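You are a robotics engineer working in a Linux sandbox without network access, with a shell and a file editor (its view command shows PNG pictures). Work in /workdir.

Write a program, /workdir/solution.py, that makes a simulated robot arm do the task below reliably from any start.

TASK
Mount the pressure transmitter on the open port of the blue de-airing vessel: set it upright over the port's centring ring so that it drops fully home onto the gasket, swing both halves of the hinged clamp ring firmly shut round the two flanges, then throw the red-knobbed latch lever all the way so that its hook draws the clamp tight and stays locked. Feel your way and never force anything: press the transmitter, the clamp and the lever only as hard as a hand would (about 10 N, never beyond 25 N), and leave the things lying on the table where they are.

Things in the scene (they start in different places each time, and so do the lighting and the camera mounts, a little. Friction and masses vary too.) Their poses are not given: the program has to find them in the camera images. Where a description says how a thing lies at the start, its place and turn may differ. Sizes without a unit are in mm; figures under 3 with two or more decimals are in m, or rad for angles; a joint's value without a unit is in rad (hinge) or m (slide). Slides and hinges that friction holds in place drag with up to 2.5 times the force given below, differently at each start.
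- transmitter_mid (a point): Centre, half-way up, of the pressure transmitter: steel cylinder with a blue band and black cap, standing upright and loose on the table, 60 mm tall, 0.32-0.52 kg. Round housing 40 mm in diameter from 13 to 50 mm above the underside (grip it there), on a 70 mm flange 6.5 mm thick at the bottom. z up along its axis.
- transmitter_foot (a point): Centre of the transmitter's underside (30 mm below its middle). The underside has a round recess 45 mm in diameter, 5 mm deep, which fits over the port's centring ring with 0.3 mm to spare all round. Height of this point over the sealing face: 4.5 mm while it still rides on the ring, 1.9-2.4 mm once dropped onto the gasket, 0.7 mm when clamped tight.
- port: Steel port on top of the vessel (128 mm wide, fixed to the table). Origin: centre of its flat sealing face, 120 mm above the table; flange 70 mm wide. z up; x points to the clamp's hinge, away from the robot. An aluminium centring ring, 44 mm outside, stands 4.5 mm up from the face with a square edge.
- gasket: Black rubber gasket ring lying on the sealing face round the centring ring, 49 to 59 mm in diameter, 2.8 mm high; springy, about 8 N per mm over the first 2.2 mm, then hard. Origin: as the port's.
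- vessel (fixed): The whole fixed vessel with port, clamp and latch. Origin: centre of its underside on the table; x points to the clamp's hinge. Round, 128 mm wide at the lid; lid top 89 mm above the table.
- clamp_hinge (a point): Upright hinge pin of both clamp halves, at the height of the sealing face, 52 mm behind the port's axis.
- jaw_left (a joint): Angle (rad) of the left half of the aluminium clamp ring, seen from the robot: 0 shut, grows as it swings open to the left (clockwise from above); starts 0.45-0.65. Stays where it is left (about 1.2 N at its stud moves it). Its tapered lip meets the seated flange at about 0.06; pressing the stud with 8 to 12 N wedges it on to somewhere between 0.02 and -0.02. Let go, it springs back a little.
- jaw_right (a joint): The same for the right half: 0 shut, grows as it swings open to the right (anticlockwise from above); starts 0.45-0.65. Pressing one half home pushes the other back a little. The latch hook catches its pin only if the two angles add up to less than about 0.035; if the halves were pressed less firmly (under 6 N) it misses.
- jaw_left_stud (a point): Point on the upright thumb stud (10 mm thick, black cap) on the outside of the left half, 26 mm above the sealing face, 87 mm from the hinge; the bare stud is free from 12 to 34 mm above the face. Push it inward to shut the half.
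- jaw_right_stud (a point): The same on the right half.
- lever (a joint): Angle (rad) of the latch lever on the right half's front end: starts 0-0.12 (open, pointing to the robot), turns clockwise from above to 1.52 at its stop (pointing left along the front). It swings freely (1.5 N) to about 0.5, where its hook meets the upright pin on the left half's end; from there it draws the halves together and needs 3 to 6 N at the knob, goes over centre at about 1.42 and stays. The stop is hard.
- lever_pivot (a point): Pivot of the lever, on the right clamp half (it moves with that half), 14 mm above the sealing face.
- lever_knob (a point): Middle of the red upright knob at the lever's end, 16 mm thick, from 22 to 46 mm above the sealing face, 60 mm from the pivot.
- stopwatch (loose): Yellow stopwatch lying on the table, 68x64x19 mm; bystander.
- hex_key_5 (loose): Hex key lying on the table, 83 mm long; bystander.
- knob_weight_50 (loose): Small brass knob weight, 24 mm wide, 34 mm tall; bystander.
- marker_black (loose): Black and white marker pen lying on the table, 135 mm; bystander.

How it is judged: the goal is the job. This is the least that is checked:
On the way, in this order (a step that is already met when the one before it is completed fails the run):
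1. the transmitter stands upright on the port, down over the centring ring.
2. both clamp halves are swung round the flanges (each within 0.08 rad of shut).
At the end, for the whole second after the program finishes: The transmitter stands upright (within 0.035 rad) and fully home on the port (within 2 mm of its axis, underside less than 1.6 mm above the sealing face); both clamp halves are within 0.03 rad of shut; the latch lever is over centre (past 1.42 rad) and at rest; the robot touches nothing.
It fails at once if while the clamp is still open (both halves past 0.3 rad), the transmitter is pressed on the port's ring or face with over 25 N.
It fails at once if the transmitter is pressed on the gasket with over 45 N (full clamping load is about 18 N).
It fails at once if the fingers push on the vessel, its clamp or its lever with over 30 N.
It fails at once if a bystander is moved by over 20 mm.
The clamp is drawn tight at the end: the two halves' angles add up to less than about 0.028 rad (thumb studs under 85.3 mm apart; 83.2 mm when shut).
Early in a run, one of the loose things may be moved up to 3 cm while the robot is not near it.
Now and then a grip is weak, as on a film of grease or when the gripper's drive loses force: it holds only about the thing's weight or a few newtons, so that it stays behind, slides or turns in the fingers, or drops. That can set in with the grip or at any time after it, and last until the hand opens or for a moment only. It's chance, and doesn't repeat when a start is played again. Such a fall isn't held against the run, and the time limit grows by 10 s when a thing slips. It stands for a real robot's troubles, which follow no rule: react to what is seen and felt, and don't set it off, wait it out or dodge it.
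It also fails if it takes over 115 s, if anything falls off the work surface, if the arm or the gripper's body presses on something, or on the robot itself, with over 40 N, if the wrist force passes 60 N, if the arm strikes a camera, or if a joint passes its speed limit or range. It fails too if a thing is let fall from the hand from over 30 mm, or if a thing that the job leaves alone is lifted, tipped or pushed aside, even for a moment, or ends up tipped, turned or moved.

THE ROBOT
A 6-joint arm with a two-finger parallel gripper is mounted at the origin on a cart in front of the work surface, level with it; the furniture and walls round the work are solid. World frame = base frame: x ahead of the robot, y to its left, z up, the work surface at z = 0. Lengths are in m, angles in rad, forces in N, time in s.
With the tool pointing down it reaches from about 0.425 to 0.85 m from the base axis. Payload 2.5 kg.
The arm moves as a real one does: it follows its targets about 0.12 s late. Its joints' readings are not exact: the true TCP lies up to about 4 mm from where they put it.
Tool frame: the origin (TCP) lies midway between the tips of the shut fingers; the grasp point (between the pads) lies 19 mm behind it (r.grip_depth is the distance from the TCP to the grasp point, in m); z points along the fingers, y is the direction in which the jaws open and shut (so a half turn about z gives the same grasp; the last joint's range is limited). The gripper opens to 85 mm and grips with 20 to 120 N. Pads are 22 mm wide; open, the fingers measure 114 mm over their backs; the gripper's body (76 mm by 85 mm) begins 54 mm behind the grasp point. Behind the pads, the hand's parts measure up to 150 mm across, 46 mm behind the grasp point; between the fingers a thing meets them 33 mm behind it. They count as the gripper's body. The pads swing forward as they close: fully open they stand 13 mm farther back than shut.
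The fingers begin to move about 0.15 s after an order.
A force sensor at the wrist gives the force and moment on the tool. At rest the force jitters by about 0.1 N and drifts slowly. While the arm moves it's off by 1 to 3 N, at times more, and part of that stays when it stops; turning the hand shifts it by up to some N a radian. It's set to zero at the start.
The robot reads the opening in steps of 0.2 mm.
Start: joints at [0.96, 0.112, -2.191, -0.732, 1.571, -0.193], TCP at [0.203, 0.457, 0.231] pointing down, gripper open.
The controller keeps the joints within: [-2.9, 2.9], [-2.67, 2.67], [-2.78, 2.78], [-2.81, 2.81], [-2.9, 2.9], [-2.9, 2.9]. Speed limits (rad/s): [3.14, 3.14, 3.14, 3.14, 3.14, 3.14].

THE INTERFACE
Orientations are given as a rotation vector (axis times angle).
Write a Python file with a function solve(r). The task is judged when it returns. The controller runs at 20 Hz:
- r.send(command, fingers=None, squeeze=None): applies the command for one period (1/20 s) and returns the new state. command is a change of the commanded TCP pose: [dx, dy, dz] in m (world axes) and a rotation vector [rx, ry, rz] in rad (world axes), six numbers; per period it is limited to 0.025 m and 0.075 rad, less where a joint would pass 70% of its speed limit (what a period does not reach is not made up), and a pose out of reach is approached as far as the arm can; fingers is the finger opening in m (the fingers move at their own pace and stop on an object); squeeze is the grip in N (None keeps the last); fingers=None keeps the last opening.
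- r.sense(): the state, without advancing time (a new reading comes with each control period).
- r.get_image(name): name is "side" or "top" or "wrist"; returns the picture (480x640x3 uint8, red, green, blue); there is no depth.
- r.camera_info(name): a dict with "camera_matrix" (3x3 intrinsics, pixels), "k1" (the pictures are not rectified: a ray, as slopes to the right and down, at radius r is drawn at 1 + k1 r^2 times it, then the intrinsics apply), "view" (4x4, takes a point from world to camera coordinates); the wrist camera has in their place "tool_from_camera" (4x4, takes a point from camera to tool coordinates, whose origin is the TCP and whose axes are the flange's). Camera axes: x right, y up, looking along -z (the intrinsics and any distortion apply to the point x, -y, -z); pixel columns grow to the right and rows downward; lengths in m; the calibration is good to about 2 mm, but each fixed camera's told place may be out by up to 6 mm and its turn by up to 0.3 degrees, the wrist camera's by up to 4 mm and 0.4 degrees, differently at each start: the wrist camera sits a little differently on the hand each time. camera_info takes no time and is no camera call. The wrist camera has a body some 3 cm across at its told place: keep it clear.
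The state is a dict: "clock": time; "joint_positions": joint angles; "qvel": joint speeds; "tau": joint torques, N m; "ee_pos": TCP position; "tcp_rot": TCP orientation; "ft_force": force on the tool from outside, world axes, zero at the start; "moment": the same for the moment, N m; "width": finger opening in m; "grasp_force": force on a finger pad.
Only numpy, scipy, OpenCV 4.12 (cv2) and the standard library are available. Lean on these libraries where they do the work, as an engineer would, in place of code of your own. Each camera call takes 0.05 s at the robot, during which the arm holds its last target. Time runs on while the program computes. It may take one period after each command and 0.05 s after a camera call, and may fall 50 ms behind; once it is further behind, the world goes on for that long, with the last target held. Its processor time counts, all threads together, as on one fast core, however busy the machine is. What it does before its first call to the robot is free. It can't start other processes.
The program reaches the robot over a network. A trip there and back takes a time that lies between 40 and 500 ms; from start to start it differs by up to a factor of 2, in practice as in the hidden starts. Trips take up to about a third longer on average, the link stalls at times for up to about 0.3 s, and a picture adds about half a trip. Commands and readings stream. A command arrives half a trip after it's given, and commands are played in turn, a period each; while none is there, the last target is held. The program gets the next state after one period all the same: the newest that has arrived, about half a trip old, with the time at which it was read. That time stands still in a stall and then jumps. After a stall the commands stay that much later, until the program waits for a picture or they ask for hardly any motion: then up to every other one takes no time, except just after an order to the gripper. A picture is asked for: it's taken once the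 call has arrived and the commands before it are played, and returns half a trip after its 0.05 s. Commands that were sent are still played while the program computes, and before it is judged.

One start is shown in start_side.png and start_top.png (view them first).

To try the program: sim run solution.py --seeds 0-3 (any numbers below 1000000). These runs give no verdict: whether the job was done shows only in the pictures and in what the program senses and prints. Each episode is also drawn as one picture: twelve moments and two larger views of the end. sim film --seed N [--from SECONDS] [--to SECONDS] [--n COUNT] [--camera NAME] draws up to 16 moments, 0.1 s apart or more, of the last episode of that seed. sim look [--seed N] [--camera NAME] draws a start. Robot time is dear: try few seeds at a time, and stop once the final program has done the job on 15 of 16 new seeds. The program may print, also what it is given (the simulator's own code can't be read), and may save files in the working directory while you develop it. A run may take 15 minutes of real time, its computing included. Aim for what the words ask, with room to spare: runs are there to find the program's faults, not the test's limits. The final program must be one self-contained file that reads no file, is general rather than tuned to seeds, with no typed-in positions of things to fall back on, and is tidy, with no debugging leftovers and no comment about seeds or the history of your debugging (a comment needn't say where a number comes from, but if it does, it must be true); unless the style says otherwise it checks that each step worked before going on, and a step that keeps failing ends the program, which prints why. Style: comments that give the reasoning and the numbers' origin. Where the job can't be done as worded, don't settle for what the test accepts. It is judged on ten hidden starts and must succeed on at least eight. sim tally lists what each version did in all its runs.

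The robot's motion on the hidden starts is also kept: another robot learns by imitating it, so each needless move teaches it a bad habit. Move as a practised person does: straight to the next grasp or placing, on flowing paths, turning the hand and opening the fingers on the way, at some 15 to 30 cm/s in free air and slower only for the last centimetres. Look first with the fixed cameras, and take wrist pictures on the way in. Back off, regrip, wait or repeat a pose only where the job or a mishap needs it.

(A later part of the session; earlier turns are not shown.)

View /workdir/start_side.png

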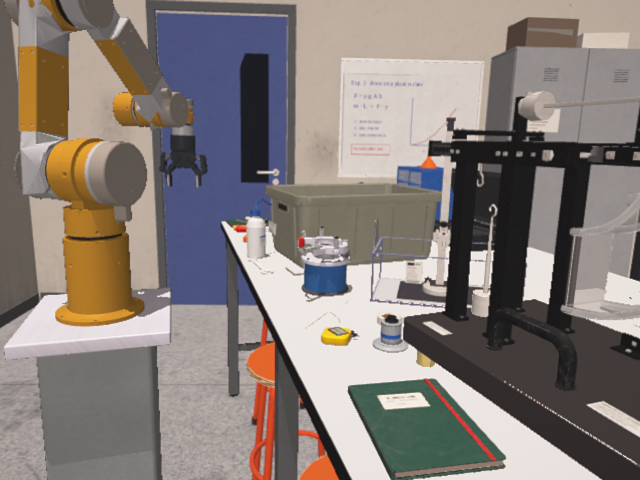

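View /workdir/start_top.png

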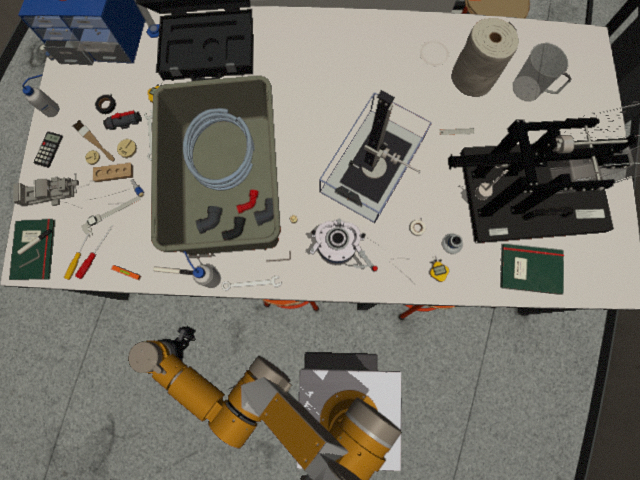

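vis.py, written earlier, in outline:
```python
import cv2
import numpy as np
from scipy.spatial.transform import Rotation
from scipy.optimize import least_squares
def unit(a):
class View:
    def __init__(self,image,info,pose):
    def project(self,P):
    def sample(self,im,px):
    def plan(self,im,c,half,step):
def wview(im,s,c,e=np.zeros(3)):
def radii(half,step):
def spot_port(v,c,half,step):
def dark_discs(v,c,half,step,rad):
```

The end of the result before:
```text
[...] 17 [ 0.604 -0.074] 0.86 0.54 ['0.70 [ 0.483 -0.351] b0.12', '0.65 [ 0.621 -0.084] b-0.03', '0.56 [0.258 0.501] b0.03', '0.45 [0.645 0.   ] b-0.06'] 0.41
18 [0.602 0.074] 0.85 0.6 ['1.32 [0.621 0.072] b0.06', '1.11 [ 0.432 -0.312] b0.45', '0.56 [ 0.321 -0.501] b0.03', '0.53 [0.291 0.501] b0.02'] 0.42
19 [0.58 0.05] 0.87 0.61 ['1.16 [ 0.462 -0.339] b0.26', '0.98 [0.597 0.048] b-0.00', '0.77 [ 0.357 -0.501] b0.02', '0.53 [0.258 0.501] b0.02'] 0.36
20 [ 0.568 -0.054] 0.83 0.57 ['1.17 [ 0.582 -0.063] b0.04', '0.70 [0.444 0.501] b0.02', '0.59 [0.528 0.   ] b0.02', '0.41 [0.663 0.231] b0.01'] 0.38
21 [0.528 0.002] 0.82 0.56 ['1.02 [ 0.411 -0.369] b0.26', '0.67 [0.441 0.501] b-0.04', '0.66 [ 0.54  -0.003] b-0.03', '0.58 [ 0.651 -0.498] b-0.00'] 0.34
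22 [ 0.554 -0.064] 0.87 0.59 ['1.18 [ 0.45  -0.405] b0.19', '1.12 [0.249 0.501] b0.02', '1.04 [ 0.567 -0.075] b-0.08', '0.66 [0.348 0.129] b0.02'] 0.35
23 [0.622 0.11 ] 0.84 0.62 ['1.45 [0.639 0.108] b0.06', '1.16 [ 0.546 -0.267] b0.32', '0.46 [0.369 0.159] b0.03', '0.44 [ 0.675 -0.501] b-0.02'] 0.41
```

```bash
cd /workdir; python3 -c "
import cv2,numpy as np
pts={20:(392,1677-1500),15:(1797-1440,1090-900),17:(887-480,1386-1200),6:(1395-960,508-300),9:(838-480,815-600),16:(364,1397-1200),23:(1797-1440,1642-1500),2:(1327-960,92)}
o=[];o2=[]
for s,(x,y) in pts.items():
  x=x//2+260;y=y//2+170
  o.append(cv2.resize(cv2.imread(f'd/top_{s}.png')[y-20:y+20,x-20:x+20],None,fx=6,fy=6,interpolation=cv2.INTER_NEAREST))
  o2.append(cv2.resize(cv2.imread(f'd/side_{s}.png')[230:390,290:450],None,fx=3,fy=3,interpolation=cv2.INTER_NEAREST))
cv2.imwrite('m.png',np.vstack([np.hstack(o),np.hstack(o2[:4]),np.hstack(o2[4:])]))"
```

View /workdir/m.png

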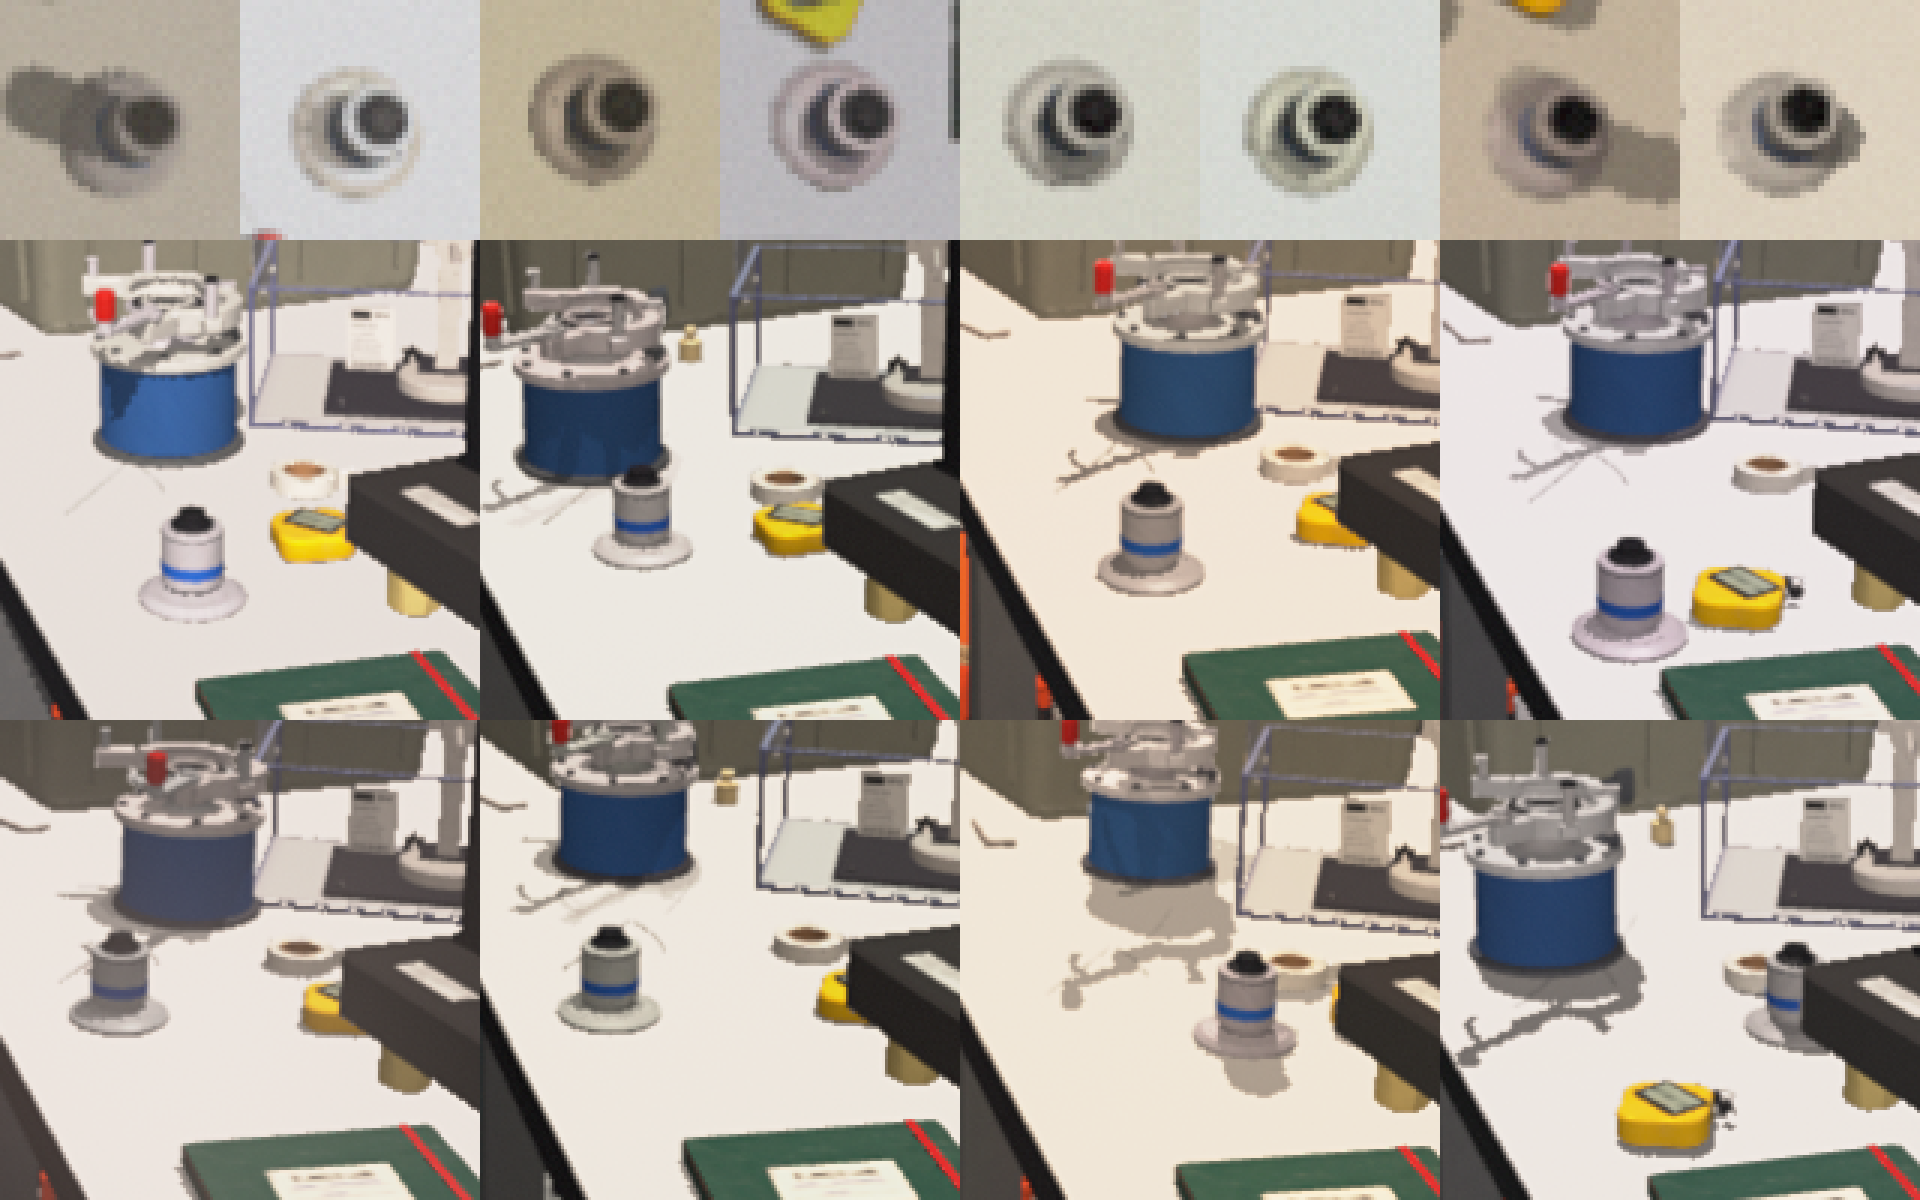

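```bash
cd /workdir; cat > ex2_body.py <<'E'
import pickle
def down(yaw): return Rotation.from_euler('z',yaw)*Rotation.from_rotvec([np.pi,0,0])
def solve(r):
    cv2.setNumThreads(1)
    np.set_printoptions(precision=4, suppress=True,linewidth=200)
    s=r.sense(); A=dict(p=s['ee_pos'].copy(),R=Rotation.from_rotvec(s['tcp_rot']),yaw=1.15)
    log=[]; shots=[]
    info={n:r.camera_info(n) for n in ("top","side","wrist")}
    top=r.get_image('top'); c=info['top']; v=View(top,c,np.linalg.inv(c['view']))
    port=spot_port(v,[.6,0,.122],.2,.002)[0]
    tr=[q for sc,q in dark_discs(v,[.53,-.3,.056],.15,.003,.014) if np.hypot(*(q-port)[:2])>.12][0]
    def step(p,yaw,f=None,sq=None,tag=''):
        R=down(yaw); s=r.send(np.r_[p-A['p'],(R*A['R'].inv()).as_rotvec()],fingers=f,squeeze=sq); A.update(p=np.array(p),R=R,yaw=yaw); log.append((tag,np.array(p),s)); return s
    def go(p,yaw,T,f=None,sq=None,tag=''):
        p0,y0=A['p'],A['yaw']; n=int(T*20)
        for i in range(1,n+1):
            t=i/n; a=t**3*(10-15*t+6*t*t); s=step(p0+(p-p0)*a,y0+(yaw-y0)*a,f,sq,tag)
        return s
    def shot(sync=False):
        go(A['p'],A['yaw'],.3)
        im=r.get_image('wrist'); s=r.sense(); shots.append((im,s)); print(A['p'],(s['ee_pos']-A['p'])*1000,(Rotation.from_rotvec(s['tcp_rot'])*A['R'].inv()).as_rotvec(),s['ft_force'],s['moment'],s['width'],s['grasp_force'])
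        if sync: A.update(p=s['ee_pos'].copy(),R=Rotation.from_rotvec(s['tcp_rot']))
        return wview(im,s,info['wrist'])
    go(np.r_[port[:2]-[.03,.02],.24],.6,2.5)
    v=shot(True); port=spot_port(v,port,.06,.0005)[0]; print(port)
    go(np.r_[tr[:2],.22],0,1.5); go(np.r_[tr[:2],.11],0,1,.066); v=shot()
    tr=dark_discs(v,tr,.06,.001,.014)[0][1]; print(tr)
    go(np.r_[tr[:2],.06],0,.7); shot(); go(np.r_[tr[:2],.021],0,.8); shot()
    go(A['p'],0,1.2,.0,50,'grip'); shot()
    go(np.r_[tr[:2],.21],0,1.5,tag='lift'); go(np.r_[port[:2],.21],0,1.5); shot()
    for h in (.045,.03,.018): go(np.r_[port[:2],.141+h],0,.7); shot()
    go(np.r_[port[:2]+[.004,0],.141+.010],0,.7); s=go(A['p'],0,1); f0=s['ft_force']
    for i in range(200):
        s=step(A['p']-[0,0,.00005],0,tag='down')
        if s['ft_force'][2]-f0[2]>3: break
    go(A['p'],0,1,tag='down'); shot()
    for d in ([.001,0,0],[-.001,0,0],[0,.001,0],[0,-.001,0]): go(A['p']+d,0,1.2,tag='lat')
    go(A['p']+[0,0,.02],0,1,tag='up')
    pickle.dump(dict(info=info,top=top,shots=shots,log=log),open('/workdir/d/ex2.pkl','wb'))
E
cat vis.py ex2_body.py > ex2.py; sim run ex2.py --seeds 1
python3 -c "
import cv2,numpy as np,pickle
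np.set_printoptions(precision=2,suppress=True,linewidth=200)
d=pickle.load(open('d/ex2.pkl','rb'))
ims=[s[0][...,::-1] for s in d['shots']]; ims=ims[:2]+ims[3:]
cv2.imwrite('m.png',np.vstack([np.hstack(ims[i*3:i*3+3]) for i in range(3)]))
L=d['log']; dn=[i for i,l in enumerate(L) if l[0]=='down']
for i,(t,p,s) in enumerate(L):
  if t=='grip' and i%2 or t=='lift' and i%2 or t=='down' and i>dn[-1]-45 or t=='lat' and i%3==0: print(t,s['clock'],p*1000,s['ee_pos']*1000,s['ft_force'],s['moment']*1000,s['width']*1000,s['grasp_force'])
"
```

View /workdir/m.png

```text
seed 1: ran (35.47 s)
  peaks (forces smoothed over 0.04 s; joint_speed as a share of its limit): {'wrist_N': 10.3, 'joint_speed': 0.29}
  printed:
    [0.534 0.09  0.24 ] [2.5547 3.952  6.6952] [ 0.0067 -0.0153  0.0003] [-0.2278  0.1971  0.1151] [-0.0057  0.0216  0.0054] 0.085461 0.0
    [0.564  0.0995 0.122 ]
    [ 0.458 -0.246  0.11 ] [ 0.3511 -0.2964  0.2408] [-0.0004 -0.0004 -0.0001] [-0.4356  0.1671  0.1179] [-0.0126  0.0177  0.0018] 0.066063 0.0
    [ 0.479 -0.267  0.056]
    [ 0.479 -0.267  0.06 ] [-0.0258 -0.1566 -0.0646] [ 0.0001  0.0001 -0.0004] [-0.002   0.0555  0.3382] [-0.0151  0.0145 -0.0137] 0.066063 0.0
    [ 0.479 -0.267  0.021] [ 0.2464 -0.3643  0.2323] [-0.0004 -0.0004 -0.0004] [-0.2555  0.1689  0.0568] [-0.0044  0.029   0.0044] 0.066063 0.0
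    [ 0.479 -0.267  0.021] [ 0.2265 -0.7073  0.402 ] [-0.0016 -0.0005 -0.0005] [-2.9423  0.9609  5.3629] [ 0.0591  0.5618 -0.0075] 0.038613 50.83008463756414
    [0.564  0.0995 0.21  ] [ 0.0695 -0.5688  0.001 ] [ 0.     0.    -0.001] [-0.2829 -0.085  -4.0455] [-0.0293  0.0192 -0.0033] 0.03843 50.70080530800624
    [0.564  0.0995 0.186 ] [ 0.136  -0.1674  0.0303] [ 0.     -0.0001 -0.0003] [-0.4772 -0.0789 -3.9293] [-0.0303  0.031  -0.001 ] 0.03843 50.69171246665064
    [0.564  0.0995 0.171 ] [ 0.1532 -0.1658  0.0553] [ 0.     -0.0002 -0.0003] [-0.3666  0.2787 -4.0349] [-0.0197  0.0328  0.0062] 0.03843 50.689118340960704
    [0.564  0.0995 0.159 ] [ 0.1694 -0.1751  0.0489] [ 0.     -0.0001 -0.0003] [-0.2681 -0.2973 -4.1422] [-0.0246  0.0266 -0.0099] 0.03843 50.68928564724047
    [0.568  0.0995 0.1454] [ 0.546  -0.1833  0.469 ] [-0.     -0.0016 -0.0003] [-0.8612 -0.4915  5.2001] [-0.136   0.3231  0.0105] 0.03843 51.543241443287116
seed 1 drawn, picture: /workdir/pics/film_3_1.png
1 run
grip 9.5333 [ 479. -267.   21.] [ 479.24 -267.38   21.23] [-0.37  0.12  0.18] [-8.18 17.66  0.8 ] 66.063 0.0
grip 9.65 [ 479. -267.   21.] [ 479.25 -267.38   21.24] [-0.21  0.1   0.29] [-9.7  20.81  3.88] 66.063 0.0
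grip 9.7417 [ 479. -267.   21.] [ 479.24 -267.36   21.22] [-0.2   0.18  0.49] [-6.26 18.8   3.16] 66.063 0.0
grip 9.8417 [ 479. -267.   21.] [ 479.23 -267.37   21.22] [-0.33  0.18  0.38] [-9.42 16.55 -5.64] 66.063 0.0
grip 9.9833 [ 479. -267.   21.] [ 479.15 -267.3    21.05] [-0.39  0.26 -0.03] [ 0.13 11.7  -1.57] 49.227 0.0
grip 10.0833 [ 479. -267.   21.] [ 479.25 -267.73   21.44] [-2.26  1.23  2.66] [238.25 480.69   0.24] 38.613 50.46388090675464
grip 10.175 [ 479. -267.   21.] [ 479.24 -267.72   21.41] [-3.17  1.73  6.42] [204.94 563.78   7.23] 38.613 50.9312979959941
grip 10.2667 [ 479. -267.   21.] [ 479.23 -267.71   21.41] [-2.88  1.18  5.34] [106.77 544.74   8.17] 38.613 50.837960018834565
grip 10.375 [ 479. -267.   21.] [ 479.23 -267.71   21.41] [-3.    1.17  5.27] [100.33 555.72  -0.73] 38.613 50.830515134730376
grip 10.4667 [ 479. -267.   21.] [ 479.23 -267.71   21.41] [-3.02  1.05  5.31] [ 76.99 557.68   0.67] 38.613 50.828337127750274
grip 10.5667 [ 479. -267.   21.] [ 479.23 -267.71   21.4 ] [-3.03  1.05  5.25] [ 82.39 570.    -4.49] 38.613 50.828856137814
grip 10.6583 [ 479. -267.   21.] [ 479.22 -267.71   21.4 ] [-3.02  1.09  5.37] [ 66.01 568.48  -5.53] 38.613 50.82927380717592
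lift 11.45 [ 479.   -267.     21.51] [ 479.23 -267.71   21.41] [-2.92  0.95  5.26] [ 66.4  572.49   4.67] 38.613 50.82951345539186
lift 11.5333 [ 479.   -267.     24.63] [ 479.23 -267.71   21.4 ] [-2.92  0.9   5.29] [ 55.04 573.25  -8.66] 38.613 50.82940791413421
lift 11.6 [ 479.   -267.     31.95] [ 479.23 -267.7    21.4 ] [-2.95  0.99  5.3 ] [ 65.58 562.45 -12.63] 38.613 50.82979397237068
lift 11.7 [ 479.   -267.     44.03] [ 479.23 -267.71   21.4 ] [-2.97  0.86  5.29] [ 63.79 568.12  -7.79] 38.613 50.83010567090241
lift 11.8417 [ 479.   -267.     60.67] [ 478.16 -266.52   21.82] [-0.71 -0.26 -4.31] [-14.07  80.84 -16.99] 38.43 50.60339103278238
lift 11.95 [ 479. -267.   81.] [ 477.74 -266.22   28.16] [ 0.07 -0.23 -4.55] [-25.13  38.56   4.96] 38.43 50.645439353829715
lift 12.05 [ 479.   -267.    103.72] [ 478.41 -266.66   40.14] [ 0.62 -0.03 -4.7 ] [-23.15  15.46  -6.69] 38.43 50.66780838416889
lift 12.1583 [ 479.   -267.    127.28] [ 478.36 -266.57   57.1 ] [-0.01  0.62 -5.5 ] [-1.89 42.85 -9.46] 38.43 50.66656562208664
lift 12.2583 [ 479. -267.  150.] [ 478.41 -266.68   76.9 ] [-0.31  1.19 -4.54] [-16.73  29.7   -0.11] 38.43 50.666568470187485
lift 12.3333 [ 479.   -267.    170.33] [ 478.23 -266.52   93.45] [ 0.82 -0.84 -4.2 ] [-42.75   6.36  -2.07] 38.43 50.675366711220704
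lift 12.4167 [ 479.   -267.    186.97] [ 477.64 -265.97  112.21] [-1.02 -0.08 -3.29] [ 8.63 56.64 -4.05] 38.43 50.6745866293204
lift 12.5417 [ 479.   -267.    199.05] [ 477.88 -266.16  141.52] [-0.8   0.16 -3.01] [-24.25  32.55   0.11] 38.43 50.6739437111537
lift 12.6167 [ 479.   -267.    206.37] [ 477.88 -266.19  157.74] [ 0.15  0.25 -3.18] [-19.91  45.97   3.62] 38.43 50.68382490368094
lift 12.7417 [ 479.   -267.    209.49] [ 477.86 -266.16  180.78] [-1.07 -0.66 -2.45] [-17.09  38.65   7.73] 38.43 50.689237716724165
lift 12.85 [ 479. -267.  210.] [ 477.8  -266.1   195.34] [-0.13  0.43 -3.39] [-8.79 32.55  8.64] 38.43 50.68989302002592
down 25.2333 [568.    99.5  146.55] [568.08  99.31 146.87] [-0.23  0.32 -3.88] [-17.77  34.83   4.35] 38.43 50.69195660878904
down 25.2833 [568.   99.5 146.5] [568.08  99.31 146.82] [-0.06  0.35 -3.86] [-21.7   15.66  -2.48] 38.43 50.693372758396436
down 25.3583 [568.    99.5  146.45] [568.08  99.3  146.74] [-0.2   0.42 -3.98] [-12.73  29.29   3.76] 38.43 50.69145776767982
down 25.4083 [568.   99.5 146.4] [568.08  99.3  146.69] [-0.22  0.3  -3.97] [-11.68  37.34   2.16] 38.43 50.69180494523607
down 25.4583 [568.    99.5  146.35] [568.08  99.3  146.65] [-0.25  0.26 -3.92] [-11.12  31.36  -1.77] 38.43 50.69164620595984
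down 25.5083 [568.   99.5 146.3] [568.08  99.31 146.6 ] [-0.09  0.46 -4.02] [-11.79  39.86   6.87] 38.43 50.69207966822432
down 25.5667 [568.    99.5  146.25] [568.08  99.31 146.54] [-0.24  0.35 -3.93] [-16.21  21.18  11.52] 38.43 50.6915220656083
down 25.6 [568.   99.5 146.2] [568.08  99.31 146.51] [-0.18  0.38 -3.88] [-2.44 33.46 -5.32] 38.43 50.69193414441543
down 25.6333 [568.    99.5  146.15] [568.08  99.3  146.49] [-0.21  0.24 -3.86] [-14.16  33.54   4.37] 38.43 50.69239920907421
down 25.7083 [568.   99.5 146.1] [568.08  99.31 146.41] [ 0.02  0.36 -4.  ] [-27.23  27.99   3.45] 38.43 50.69125604321016
down 25.7667 [568.    99.5  146.05] [568.08  99.31 146.35] [-0.12  0.44 -3.93] [-12.18  22.1   15.72] 38.43 50.692074911494274
down 25.8167 [568.   99.5 146. ] [568.08  99.3  146.31] [-0.23  0.39 -3.88] [-30.03  36.77  -0.95] 38.43 50.69170452828985
down 25.8417 [568.    99.5  145.95] [568.09  99.3  146.29] [-0.13  0.41 -3.8 ] [-16.47  48.11  20.97] 38.43 50.69267542072339
down 25.8917 [568.   99.5 145.9] [568.11  99.3  146.28] [-0.28  0.44 -3.68] [-15.31  68.85  -2.24] 38.43 50.69242547324393
down 25.9583 [568.    99.5  145.85] [568.14  99.3  146.24] [-0.39  0.4  -3.42] [-9.31 84.    1.44] 38.43 50.70742981508374
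down 26.0167 [568.   99.5 145.8] [568.16  99.3  146.22] [-0.48  0.38 -3.25] [-25.43 106.82  -6.65] 38.43 50.71682794543449
down 26.0583 [568.    99.5  145.75] [568.17  99.3  146.2 ] [-0.27  0.28 -3.07] [-29.92 126.04  -1.99] 38.43 50.72395329043502
down 26.0917 [568.   99.5 145.7] [568.18  99.31 146.18] [-0.48  0.25 -2.9 ] [-27.4 131.3  -2.5] 38.43 50.72657014854485
down 26.1583 [568.    99.5  145.65] [568.2   99.3  146.14] [-0.68  0.23 -2.74] [-30.22 160.56  -7.8 ] 38.43 50.736947983677965
down 26.2083 [568.   99.5 145.6] [568.28  99.29 146.16] [-0.15  0.43 -2.77] [-34.13  82.81  -2.24] 38.43 50.74309881631052
down 26.2583 [568.    99.5  145.55] [568.29  99.3  146.13] [-0.39  0.4  -2.44] [-32.07 132.2    3.3 ] 38.43 50.80796709225979
down 26.3083 [568.   99.5 145.5] [568.32  99.3  146.12] [-0.62  0.27 -2.12] [-36.63 180.89   3.95] 38.43 50.84738325123908
down 26.3583 [568.    99.5  145.45] [568.35  99.3  146.1 ] [-0.78  0.37 -1.84] [-37.42 214.43  15.2 ] 38.43 50.88543562567793
down 26.4083 [568.   99.5 145.4] [568.35  99.3  146.07] [-0.9   0.24 -1.3 ] [-34.1  224.01  10.09] 38.43 50.91766646102769
down 26.45 [568.    99.5  145.35] [568.37  99.3  146.07] [-0.99  0.24 -0.97] [-36.39 236.39   3.46] 38.43 50.944382620509714
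down 26.5 [568.    99.5  145.35] [568.39  99.3  146.05] [-1.04  0.29 -0.68] [-33.49 261.64  13.12] 38.43 50.980773485207465
down 26.5583 [568.    99.5  145.35] [568.42  99.3  146.03] [-1.23  0.16 -0.21] [-43.88 316.04   7.28] 38.43 51.027200032258406
down 26.6083 [568.    99.5  145.35] [568.44  99.3  146.01] [-1.31  0.21  0.23] [-50.98 346.12   8.16] 38.43 51.0679198539583
down 26.6583 [568.    99.5  145.35] [568.46  99.3  145.98] [-1.28  0.13  0.85] [-52.01 375.16  18.82] 38.43 51.10905745939817
down 26.7083 [568.    99.5  145.35] [568.48  99.31 145.96] [-1.62  0.11  1.38] [-49.01 406.5   14.06] 38.43 51.15179860498756
down 26.7333 [568.    99.5  145.35] [568.5   99.3  145.95] [-1.62  0.04  1.63] [-52.96 418.1   10.84] 38.43 51.18213832756737
down 26.7833 [568.    99.5  145.35] [568.51  99.31 145.92] [-1.64  0.04  2.07] [-67.79 450.95   6.34] 38.43 51.2268363829935
down 26.8 [568.    99.5  145.35] [568.52  99.31 145.92] [-1.73 -0.14  2.25] [-77.73 435.63  13.39] 38.43 51.23984434059821
down 26.8 [568.    99.5  145.35] [568.52  99.31 145.92] [-1.73 -0.14  2.25] [-77.73 435.63  13.39] 38.43 51.23984434059821
down 26.9417 [568.    99.5  145.35] [568.53  99.31 145.89] [-1.59 -0.04  2.83] [-91.73 439.63   9.45] 38.43 51.295584875915665
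down 26.9917 [568.    99.5  145.35] [568.53  99.31 145.88] [-1.46  0.03  3.11] [-88.62 438.37  16.97] 38.43 51.30721905705286
down 27.05 [568.    99.5  145.35] [568.54  99.31 145.88] [-1.49 -0.03  3.45] [-84.74 415.57  10.34] 38.43 51.3256732156151
down 27.1 [568.    99.5  145.35] [568.54  99.31 145.87] [-1.42 -0.27  3.5 ] [-99.38 408.7   15.01] 38.43 51.378566632338334
down 27.1583 [568.    99.5  145.35] [568.54  99.31 145.86] [-1.26 -0.23  3.7 ] [-117.96  398.55   18.02] 38.43 51.39734554424649
down 27.2 [568.    99.5  145.35] [568.54  99.31 145.86] [-1.3  -0.29  3.94] [-123.57  407.36    2.05] 38.43 51.40715641522547
down 27.25 [568.    99.5  145.35] [568.55  99.31 145.86] [-1.31 -0.27  4.14] [-113.95  380.29   12.16] 38.43 51.41354693623725
down 27.3 [568.    99.5  145.35] [568.55  99.32 145.85] [-1.22 -0.26  4.22] [-98.69 382.61  11.75] 38.43 51.42332169954898
down 27.35 [568.    99.5  145.35] [568.54  99.31 145.84] [-1.2  -0.31  4.56] [-114.46  382.01    9.89] 38.43 51.43549758126028
down 27.4 [568.    99.5  145.35] [568.54  99.31 145.84] [-1.05 -0.23  4.53] [-104.5   366.34    8.12] 38.43 51.449462008313276
down 27.45 [568.    99.5  145.35] [568.54  99.31 145.83] [-0.98 -0.22  4.55] [-118.2   352.39    5.74] 38.43 51.4636907124077
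lat 28.1833 [568.    99.5  145.35] [568.54  99.32 145.82] [-0.84 -0.43  5.19] [-127.29  330.43   12.66] 38.43 51.543808673741296
lat 28.3333 [568.04  99.5  145.35] [568.55  99.32 145.82] [-0.82 -0.51  5.13] [-136.39  330.17   25.86] 38.43 51.54390320763923
lat 28.475 [568.15  99.5  145.35] [568.54  99.31 145.82] [-0.82 -0.41  5.2 ] [-139.84  325.18   19.51] 38.43 51.543375039473176
lat 28.6417 [568.35  99.5  145.35] [568.55  99.31 145.82] [-0.79 -0.48  5.14] [-135.37  345.97   15.32] 38.43 51.543660412717145
lat 28.7667 [568.58  99.5  145.35] [568.55  99.31 145.82] [-0.79 -0.44  5.2 ] [-129.26  327.59   21.21] 38.43 51.54409664450213
lat 28.9417 [568.79  99.5  145.35] [568.61  99.32 145.76] [-1.14 -0.38  6.63] [-139.78  419.56   31.79] 38.43 51.68397879606346
lat 29.0833 [568.94  99.5  145.35] [568.66  99.32 145.72] [-1.35 -0.37  7.54] [-136.88  483.32   13.02] 38.43 51.77876152738463
lat 29.225 [568.99  99.5  145.35] [568.76  99.32 145.69] [-2.66 -0.2   7.83] [-161.04  733.02   27.01] 38.43 51.878177766047884
lat 29.3833 [569.    99.5  145.35] [568.87  99.32 145.63] [-3.72 -0.39  8.74] [-177.34  993.28   19.81] 38.43 51.97893484815722
lat 29.5167 [568.96  99.5  145.35] [568.9   99.33 145.61] [-3.95 -0.42  8.91] [-180.8  1054.99   21.96] 38.43 51.99805834010476
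lat 29.6583 [568.85  99.5  145.35] [568.9   99.33 145.6 ] [-3.94 -0.41  8.95] [-183.19 1071.76   24.1 ] 38.43 52.00276092655258
lat 29.8333 [568.65  99.5  145.35] [568.9   99.33 145.61] [-4.07 -0.37  8.94] [-170.29 1073.37   20.31] 38.43 52.00317990471376
lat 29.975 [568.42  99.5  145.35] [568.9   99.33 145.61] [-4.06 -0.41  8.95] [-172.87 1063.54   30.99] 38.43 52.00289860193152
lat 30.0833 [568.21  99.5  145.35] [568.9   99.32 145.61] [-4.1  -0.39  8.97] [-181.65 1066.18   20.45] 38.43 52.003113692917395
lat 30.2833 [568.06  99.5  145.35] [568.9   99.33 145.61] [-4.01 -0.49  8.94] [-184.07 1070.71   24.76] 38.43 52.00275606155628
lat 30.4333 [568.01  99.5  145.35] [568.86  99.32 145.61] [-3.16 -0.39  9.45] [-170.78  912.87   20.15] 38.43 52.00603013596265
lat 30.5667 [568.    99.5  145.35] [568.83  99.33 145.62] [-2.72 -0.3   9.77] [-164.73  801.9    16.69] 38.43 52.01071262854384
lat 30.7417 [568.    99.54 145.35] [568.81  99.32 145.61] [-2.47 -0.18  9.99] [-146.8   749.1    21.48] 38.43 52.01245702832239
lat 30.8833 [568.    99.65 145.35] [568.81  99.32 145.62] [-2.36 -0.21 10.12] [-149.41  740.34   31.63] 38.43 52.01337867183611
lat 31.0333 [568.    99.85 145.35] [568.81  99.32 145.62] [-2.39 -0.22  9.98] [-168.34  731.84   22.79] 38.43 52.01246224605711
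lat 31.1917 [568.   100.08 145.35] [568.81  99.33 145.61] [-2.36 -0.25  9.9 ] [-157.76  726.3    17.77] 38.43 52.01286278577754
lat 31.3417 [568.   100.29 145.35] [568.81  99.32 145.62] [-2.45 -0.22 10.05] [-164.06  735.65   23.52] 38.43 52.01231341139646
lat 31.475 [568.   100.44 145.35] [568.81  99.32 145.61] [-2.37 -0.19 10.01] [-135.16  736.05   16.18] 38.43 52.01209513877984
lat 31.625 [568.   100.49 145.35] [568.81  99.32 145.62] [-2.39 -0.26 10.01] [-157.55  745.9    13.95] 38.43 52.01217601192184
lat 31.7833 [568.   100.5  145.35] [568.8   99.35 145.62] [-2.31 -0.63  9.98] [-251.74  713.76   28.12] 38.43 52.075031719577964
lat 31.9417 [568.   100.46 145.35] [568.79  99.36 145.63] [-2.37 -0.94  9.87] [-302.49  714.6    40.27] 38.43 52.12878565915162
lat 32.0833 [568.   100.35 145.35] [568.79  99.35 145.62] [-2.32 -0.93  9.89] [-322.24  700.97   29.94] 38.43 52.13032804982504
lat 32.2417 [568.   100.15 145.35] [568.79  99.35 145.62] [-2.34 -1.01  9.96] [-313.46  708.69   30.04] 38.43 52.13127706461819
lat 32.3917 [568.    99.92 145.35] [568.79  99.36 145.62] [-2.3  -0.95  9.94] [-312.95  711.19   34.27] 38.43 52.130188722512685
lat 32.5 [568.    99.71 145.35] [568.8   99.36 145.62] [-2.38 -0.96  9.9 ] [-311.64  703.17   25.56] 38.43 52.13036599277984
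lat 32.6667 [568.    99.56 145.35] [568.8   99.35 145.63] [-2.38 -0.95  9.98] [-304.45  707.79   35.68] 38.43 52.12960223463597
lat 32.825 [568.    99.51 145.35] [568.8   99.35 145.63] [-2.34 -0.99 10.  ] [-308.56  698.94   41.6 ] 38.43 52.1308082176256
```

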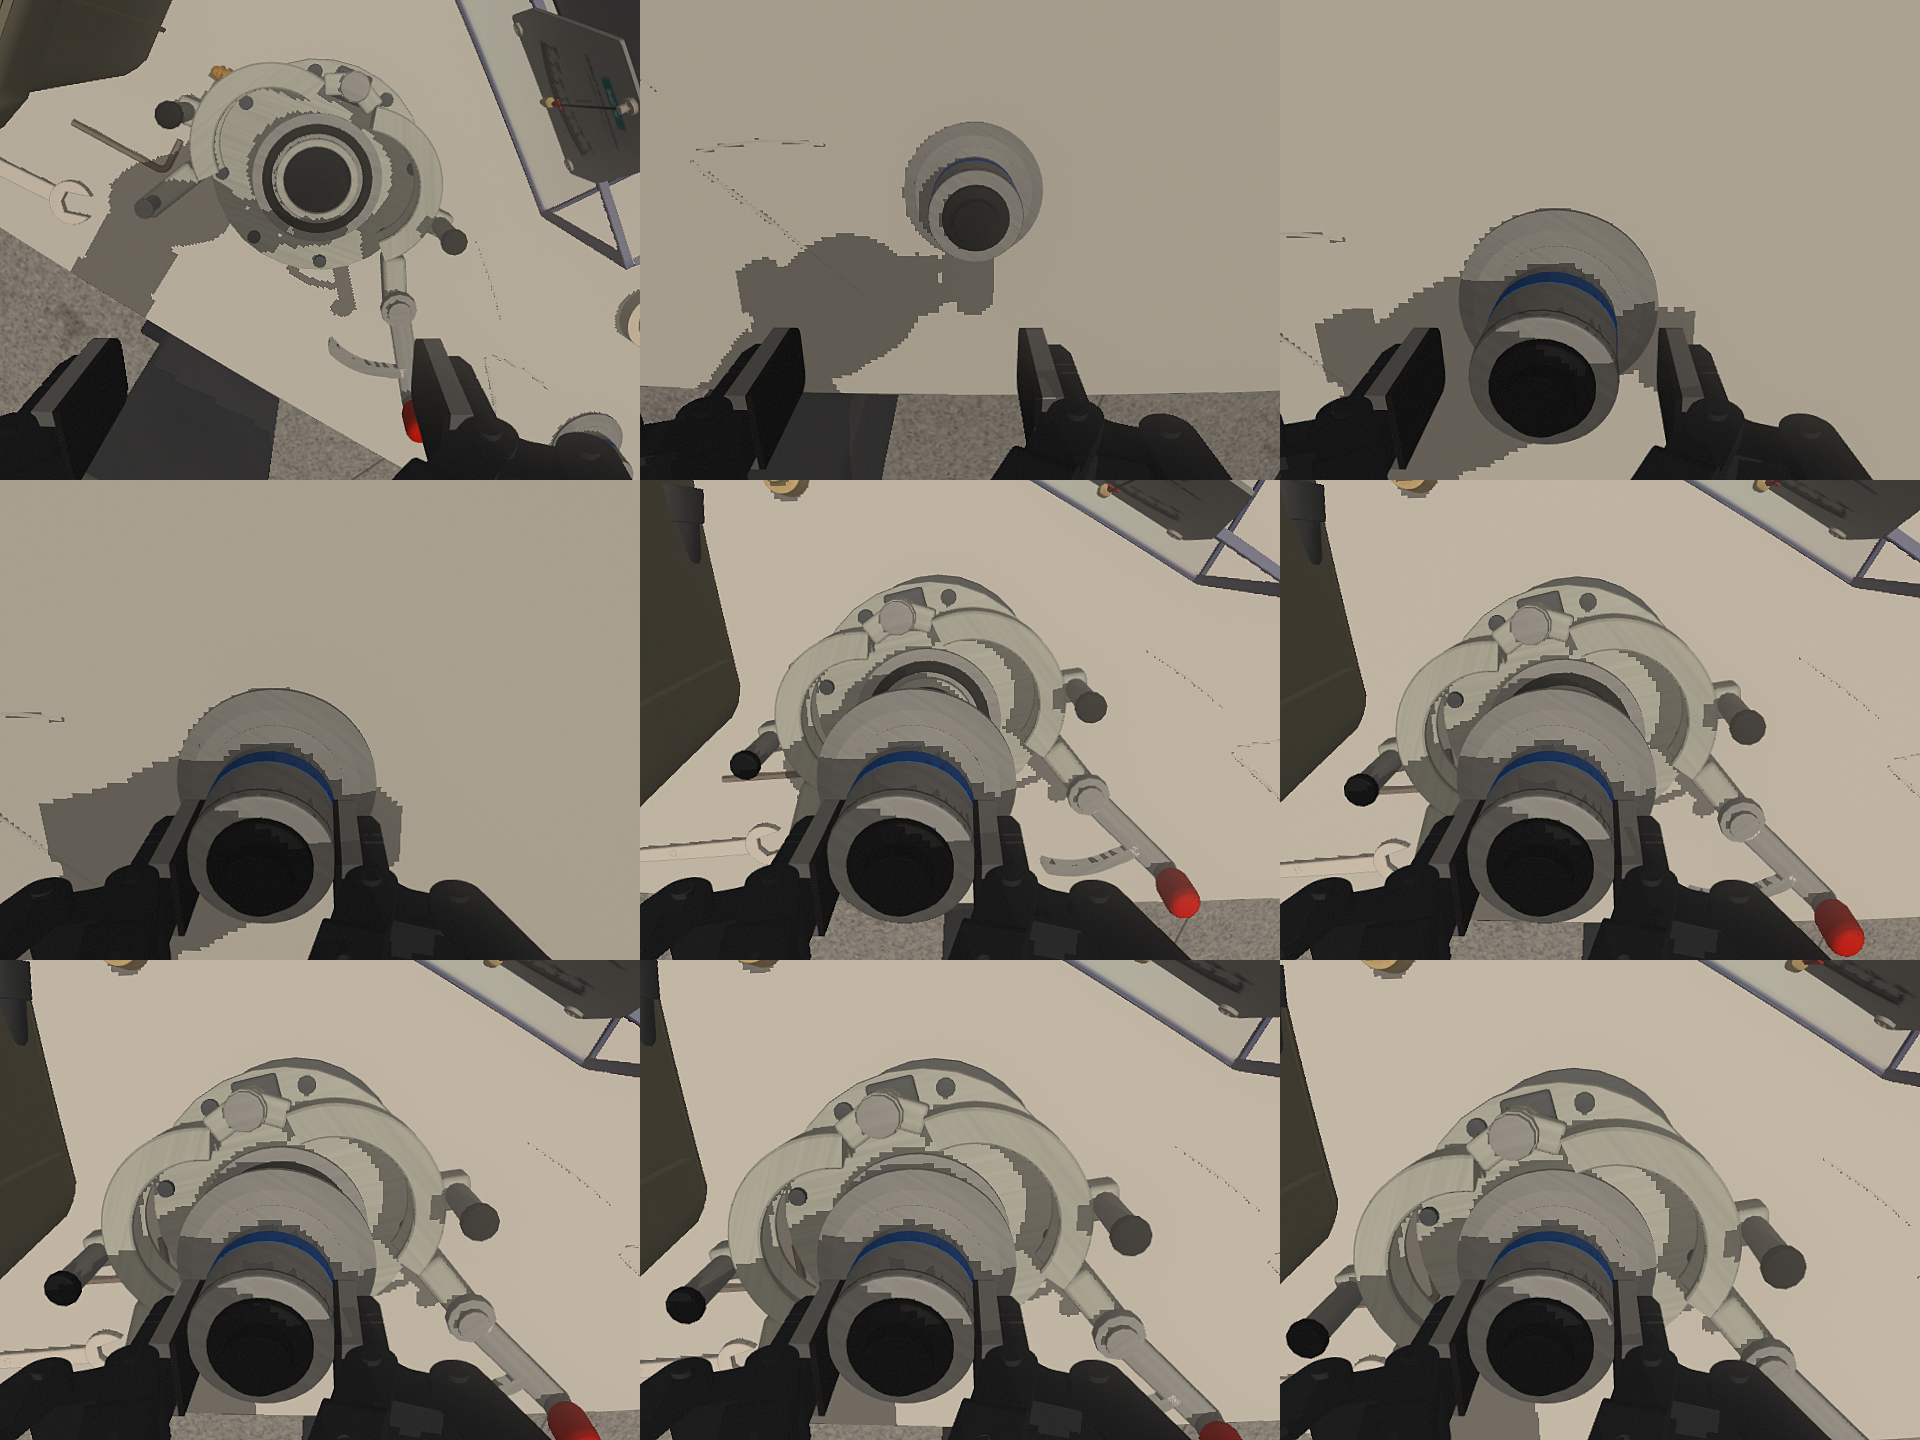

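```bash
cd /workdir; python3 - <<'E'
s=open('ex2_body.py').read()
a=s.index("    go(np.r_[tr[:2],.22]"); b=s.index("    pickle.dump")
s=s[:a]+"""    go(np.r_[port[:2]-[.03,0],.17],0,1.5); shot()
    for ax in (1,0):
        for d in (.5,.5,1,-.5,-.5,-.5,-.5):
            go(A['p']+np.eye(3)[ax]*d*MM,0,.25,tag='s%d'%ax); go(A['p'],0,.7,tag='s%d'%ax); shot()
    p0=A['p']
    for i in range(80): step(p0+.0015*min(i/20,1)*unit(i*.2),0,tag='circ')
    go(np.r_[port[:2]-[.06,0],.22],0,1); shot()
    go(np.r_[port[:2]-[.0,0],.19],0,1); shot()
    go(np.r_[port[:2]-[.02,0],.20],1.3,1.8,0.); shot()
    go(np.r_[port[:2]-[.02,0.02],.20],-1.3,3.8,0.02); shot()
"""+s[b:].replace('ex2.pkl','ex3.pkl')
open('ex3.py','w').write(open('vis.py').read()+s)
E
sim run ex3.py --seeds 2 | head -3
cat > t2.py <<'E'
from vis import *; import pickle,time
np.set_printoptions(precision=2,suppress=True,linewidth=200)
def fit_port(v,p,free=False):
    a=np.linspace(0,2*np.pi,72,endpoint=False); u=unit(a)
    def model(x):
        PX=[];N=[]
        for r,sg in ((29.5,1),(24.5,-1)):
            px=[v.project(x[:3]+(r+(x[3]*sg*1e3 if free else 0))*MM*u+[0,0,z*MM]) for z in (0,2.8)]
            t=np.roll(px[0],-1,0)-np.roll(px[0],1,0); n=np.c_[-t[:,1],t[:,0]]; n/=np.linalg.norm(n,axis=1)[:,None]
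            n*=sg*np.sign((n*(px[0]-px[0].mean(0))).sum(1))[:,None]
            k=((px[1]-px[0])*n).sum(1)>0
            PX.append(np.where(k[:,None],px[1],px[0]));N.append(n)
        return np.vstack(PX),np.vstack(N)
    x=np.r_[p,0]
    for reach in (4,2,1.5):
        px,n=model(x); o,g=edges(v,px,n,reach); t=px+n*o[:,None]; ok=g>.15
        res=least_squares(lambda x:((model(x)[0]-t)*n).sum(1)[ok],x,loss='cauchy',f_scale=.3,x_scale=MM); x=res.x
    return x,ok.mean(),np.median(abs(res.fun)),res.fun
if __name__=='__main__':
  d=pickle.load(open('d/ex3.pkl','rb'))
  for im,s in d['shots']:
    v=wview(im,s,d['info']['wrist']); p=spot_port(v,[.52,-.08,.122],.05,.001)[0]-[0,0,.002]
    x,ok,e,f=fit_port(v,p,True); print(s['ee_pos']*1e3,x*1e3,ok,e)
  for t,p,s in d['log']:
    if t in('s1','s0','circ'): print(t,s['clock'],p*1e3,(s['ee_pos']-p)*1e3,file=open('log.txt','a'))
E
rm -f log.txt; python3 t2.py; grep s1 log.txt | awk 'NR%3==0'; grep circ log.txt | awk 'NR%3==0'
```

```text
seed 2: ran (43.53 s, 0.05 s of it while the program computed)
  peaks (forces smoothed over 0.04 s; joint_speed as a share of its limit): {'wrist_N': 0.81, 'joint_speed': 0.43}
  printed:
[ 460.71 -114.11  246.81] [505.01 -74.2  108.75  -1.18] 0.2361111111111111 0.6622345385278137
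[ 448.55 -105.63  170.  ] [505.21 -71.96 122.5   -0.4 ] 0.1736111111111111 1.3595581509083434
[ 448.41 -105.12  169.81] [505.6  -71.04 121.86  -0.8 ] 0.2152777777777778 0.6164631386129519
[ 448.42 -104.64  169.76] [505.83 -71.18 124.7   -0.21] 0.2222222222222222 0.6351070782571467
[ 448.44 -103.63  169.87] [505.32 -69.51 118.52  -0.79] 0.20833333333333334 0.6908461929711567
[ 448.36 -104.04  169.87] [505.62 -71.02 122.84  -0.58] 0.2222222222222222 1.1075189456256096
[ 448.37 -104.55  169.76] [505.11 -69.68 118.69  -0.9 ] 0.2222222222222222 0.6728744636002058
[ 448.44 -105.08  169.8 ] [505.36 -71.39 123.25  -0.95] 0.24305555555555555 0.5250566456778535
[ 448.41 -105.64  169.76] [505.57 -71.58 123.24  -0.78] 0.22916666666666666 0.9276083679452592
[ 448.89 -105.62  169.77] [505.63 -71.7  123.32  -0.85] 0.22916666666666666 0.6547793553646486
[ 449.42 -105.57  169.82] [505.96 -70.86 123.88  -0.16] 0.2152777777777778 0.6787015510422694
[ 450.43 -105.57  169.82] [506.05 -70.92 120.87  -0.25] 0.2152777777777778 0.8695712308563085
[ 449.82 -105.58  169.74] [505.08 -69.58 120.72  -0.63] 0.2361111111111111 0.8343424206797616
[ 449.42 -105.64  169.87] [505.36 -71.57 123.43  -1.18] 0.2361111111111111 0.9190394996427446
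[ 448.95 -105.65  169.88] [505.98 -70.58 117.16  -0.81] 0.2361111111111111 0.5546659643866974
[ 448.48 -105.6   169.9 ] [504.7  -70.93 119.45  -0.06] 0.19444444444444445 0.6823232762407839
[ 418.25 -105.54  219.65] [535.44 -67.36  97.26   0.8 ] 0.1388888888888889 0.503616307106478
[ 478.41 -105.67  190.04] [504.86 -69.67 118.83  -1.07] 0.3263888888888889 1.0441122947065842
[ 458.6  -105.54  199.91] [506.2  -95.73 118.74   0.02] 0.1597222222222222 1.1586741452060292
[ 458.4  -125.6   199.83] [518.51 -96.54 124.7   -0.26] 0.22916666666666666 0.7899189760153653
s1 5.7083 [ 448.5  -105.16  170.  ] [ 0.   -0.45 -0.05]
s1 5.8583 [ 448.5 -105.   170. ] [-0.02 -0.57 -0.07]
s1 6.0083 [ 448.5 -105.   170. ] [-0.05 -0.22 -0.15]
s1 6.1583 [ 448.5 -105.   170. ] [-0.09 -0.12 -0.19]
s1 6.3 [ 448.5 -105.   170. ] [-0.09 -0.13 -0.19]
s1 6.4417 [ 448.5 -105.   170. ] [-0.09 -0.12 -0.19]
s1 7.2917 [ 448.5  -104.84  170.  ] [-0.09 -0.28 -0.19]
s1 7.4417 [ 448.5 -104.5  170. ] [-0.1  -0.62 -0.19]
s1 7.5917 [ 448.5 -104.5  170. ] [-0.06 -0.53 -0.18]
s1 7.7083 [ 448.5 -104.5  170. ] [-0.19 -0.16 -0.36]
s1 7.8833 [ 448.5 -104.5  170. ] [-0.17 -0.09 -0.35]
s1 8.0417 [ 448.5 -104.5  170. ] [-0.17 -0.1  -0.35]
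s1 8.8 [ 448.5  -104.44  170.  ] [-0.09 -0.19 -0.26]
s1 8.975 [ 448.5  -103.56  170.  ] [-0.09 -1.08 -0.25]
s1 9.1 [ 448.5 -103.5  170. ] [-0.07 -1.07 -0.26]
s1 9.275 [ 448.5 -103.5  170. ] [-0.   -0.28 -0.12]
s1 9.4167 [ 448.5 -103.5  170. ] [-0.03 -0.14 -0.11]
s1 9.575 [ 448.5 -103.5  170. ] [-0.05 -0.14 -0.13]
s1 9.6167 [ 448.5 -103.5  170. ] [-0.05 -0.14 -0.12]
s1 10.5167 [ 448.5  -103.84  170.  ] [-0.06  0.21 -0.13]
s1 10.6667 [ 448.5 -104.   170. ] [-0.06  0.37 -0.13]
s1 10.7917 [ 448.5 -104.   170. ] [-0.03  0.42 -0.13]
s1 10.9583 [ 448.5 -104.   170. ] [-0.03  0.42 -0.13]
s1 11.0917 [ 448.5 -104.   170. ] [-0.06  0.3  -0.13]
s1 11.2583 [ 448.5 -104.   170. ] [-0.11  0.08 -0.13]
s1 12.0417 [ 448.5  -104.16  170.  ] [-0.15  0.11 -0.13]
s1 12.1833 [ 448.5 -104.5  170. ] [-0.14  0.46 -0.13]
s1 12.3583 [ 448.5 -104.5  170. ] [0.03 0.16 0.05]
s1 12.5 [ 448.5 -104.5  170. ] [ 0.07 -0.13  0.13]
s1 12.6583 [ 448.5 -104.5  170. ] [ 0.07 -0.15  0.14]
s1 12.8083 [ 448.5 -104.5  170. ] [ 0.07 -0.15  0.14]
s1 13.6167 [ 448.5  -104.53  170.  ] [-0.08 -0.06 -0.17]
s1 13.7667 [ 448.5  -104.97  170.  ] [-0.08  0.39 -0.18]
s1 13.925 [ 448.5 -105.   170. ] [-0.1   0.4  -0.19]
s1 14.0667 [ 448.5 -105.   170. ] [ 0.01 -0.03 -0.02]
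s1 14.2 [ 448.5 -105.   170. ] [-0.07 -0.07 -0.2 ]
s1 14.3583 [ 448.5 -105.   170. ] [-0.06 -0.08 -0.21]
s1 14.5083 [ 448.5 -105.   170. ] [-0.05 -0.08 -0.2 ]
s1 15.3083 [ 448.5  -105.34  170.  ] [-0.06  0.26 -0.21]
s1 15.4667 [ 448.5 -105.5  170. ] [-0.08  0.37 -0.2 ]
s1 15.6083 [ 448.5 -105.5  170. ] [-0.15  0.06 -0.2 ]
s1 15.7417 [ 448.5 -105.5  170. ] [-0.19 -0.1  -0.2 ]
s1 15.8917 [ 448.5 -105.5  170. ] [-0.1  -0.14 -0.13]
s1 16.0667 [ 448.5 -105.5  170. ] [-0.1  -0.15 -0.22]
circ 28.0583 [ 448.64 -105.44  170.  ] [-0.17 -0.15 -0.11]
circ 28.2 [ 448.7  -105.18  170.  ] [-0.23 -0.41 -0.1 ]
circ 28.3333 [ 448.48 -104.9   170.  ] [-0.01 -0.69 -0.11]
circ 28.4833 [ 448.01 -104.83  170.  ] [ 0.46 -0.76 -0.11]
circ 28.6583 [ 447.51 -105.15  170.  ] [ 0.96 -0.44 -0.1 ]
circ 28.7917 [ 447.27 -105.83  170.  ] [ 0.69  0.62 -0.4 ]
circ 28.95 [ 447.52 -106.64  170.  ] [ 0.1   1.58 -0.2 ]
circ 29.1083 [ 448.33 -106.99  170.  ] [-0.95  1.8  -0.17]
circ 29.2333 [ 449.2  -106.83  170.  ] [-1.99  0.9  -0.17]
circ 29.4083 [ 449.83 -106.2   170.  ] [-1.71 -0.64  0.55]
circ 29.525 [ 449.99 -105.33  170.  ] [-0.99 -1.94  0.59]
circ 29.7083 [ 449.63 -104.51  170.  ] [-0.   -2.52  0.12]
circ 29.8417 [ 448.88 -104.05  170.  ] [ 1.02 -2.01 -0.01]
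circ 30.0083 [ 447.99 -104.09  170.  ] [ 2.12 -1.01 -0.03]
circ 30.1583 [ 447.28 -104.62  170.  ] [ 1.7   0.37 -0.83]
circ 30.2667 [ 447.   -105.46  170.  ] [ 1.2   1.57 -0.79]
circ 30.45 [ 447.24 -106.32  170.  ] [ 0.07  2.47 -0.53]
circ 30.6 [ 447.92 -106.88  170.  ] [-0.93  1.96 -0.3 ]
circ 30.6333 [ 448.8  -106.97  170.  ] [-1.85  1.78 -0.28]
circ 30.9 [ 449.58 -106.54  170.  ] [-2.33 -0.1   0.24]
circ 31.05 [ 449.98 -105.75  170.  ] [-2.42 -1.09  0.25]
circ 31.2083 [ 449.86 -104.87  170.  ] [-1.4  -2.41  0.22]
circ 31.3583 [ 449.27 -104.21  170.  ] [ 0.07 -3.46  0.25]
circ 31.5083 [ 448.41 -104.    170.  ] [ 1.33 -2.78 -0.03]
circ 31.6583 [ 447.58 -104.32  170.  ] [ 2.4  -1.37 -0.08]
circ 31.8083 [ 447.07 -105.05  170.  ] [ 2.98  0.08 -0.14]
```

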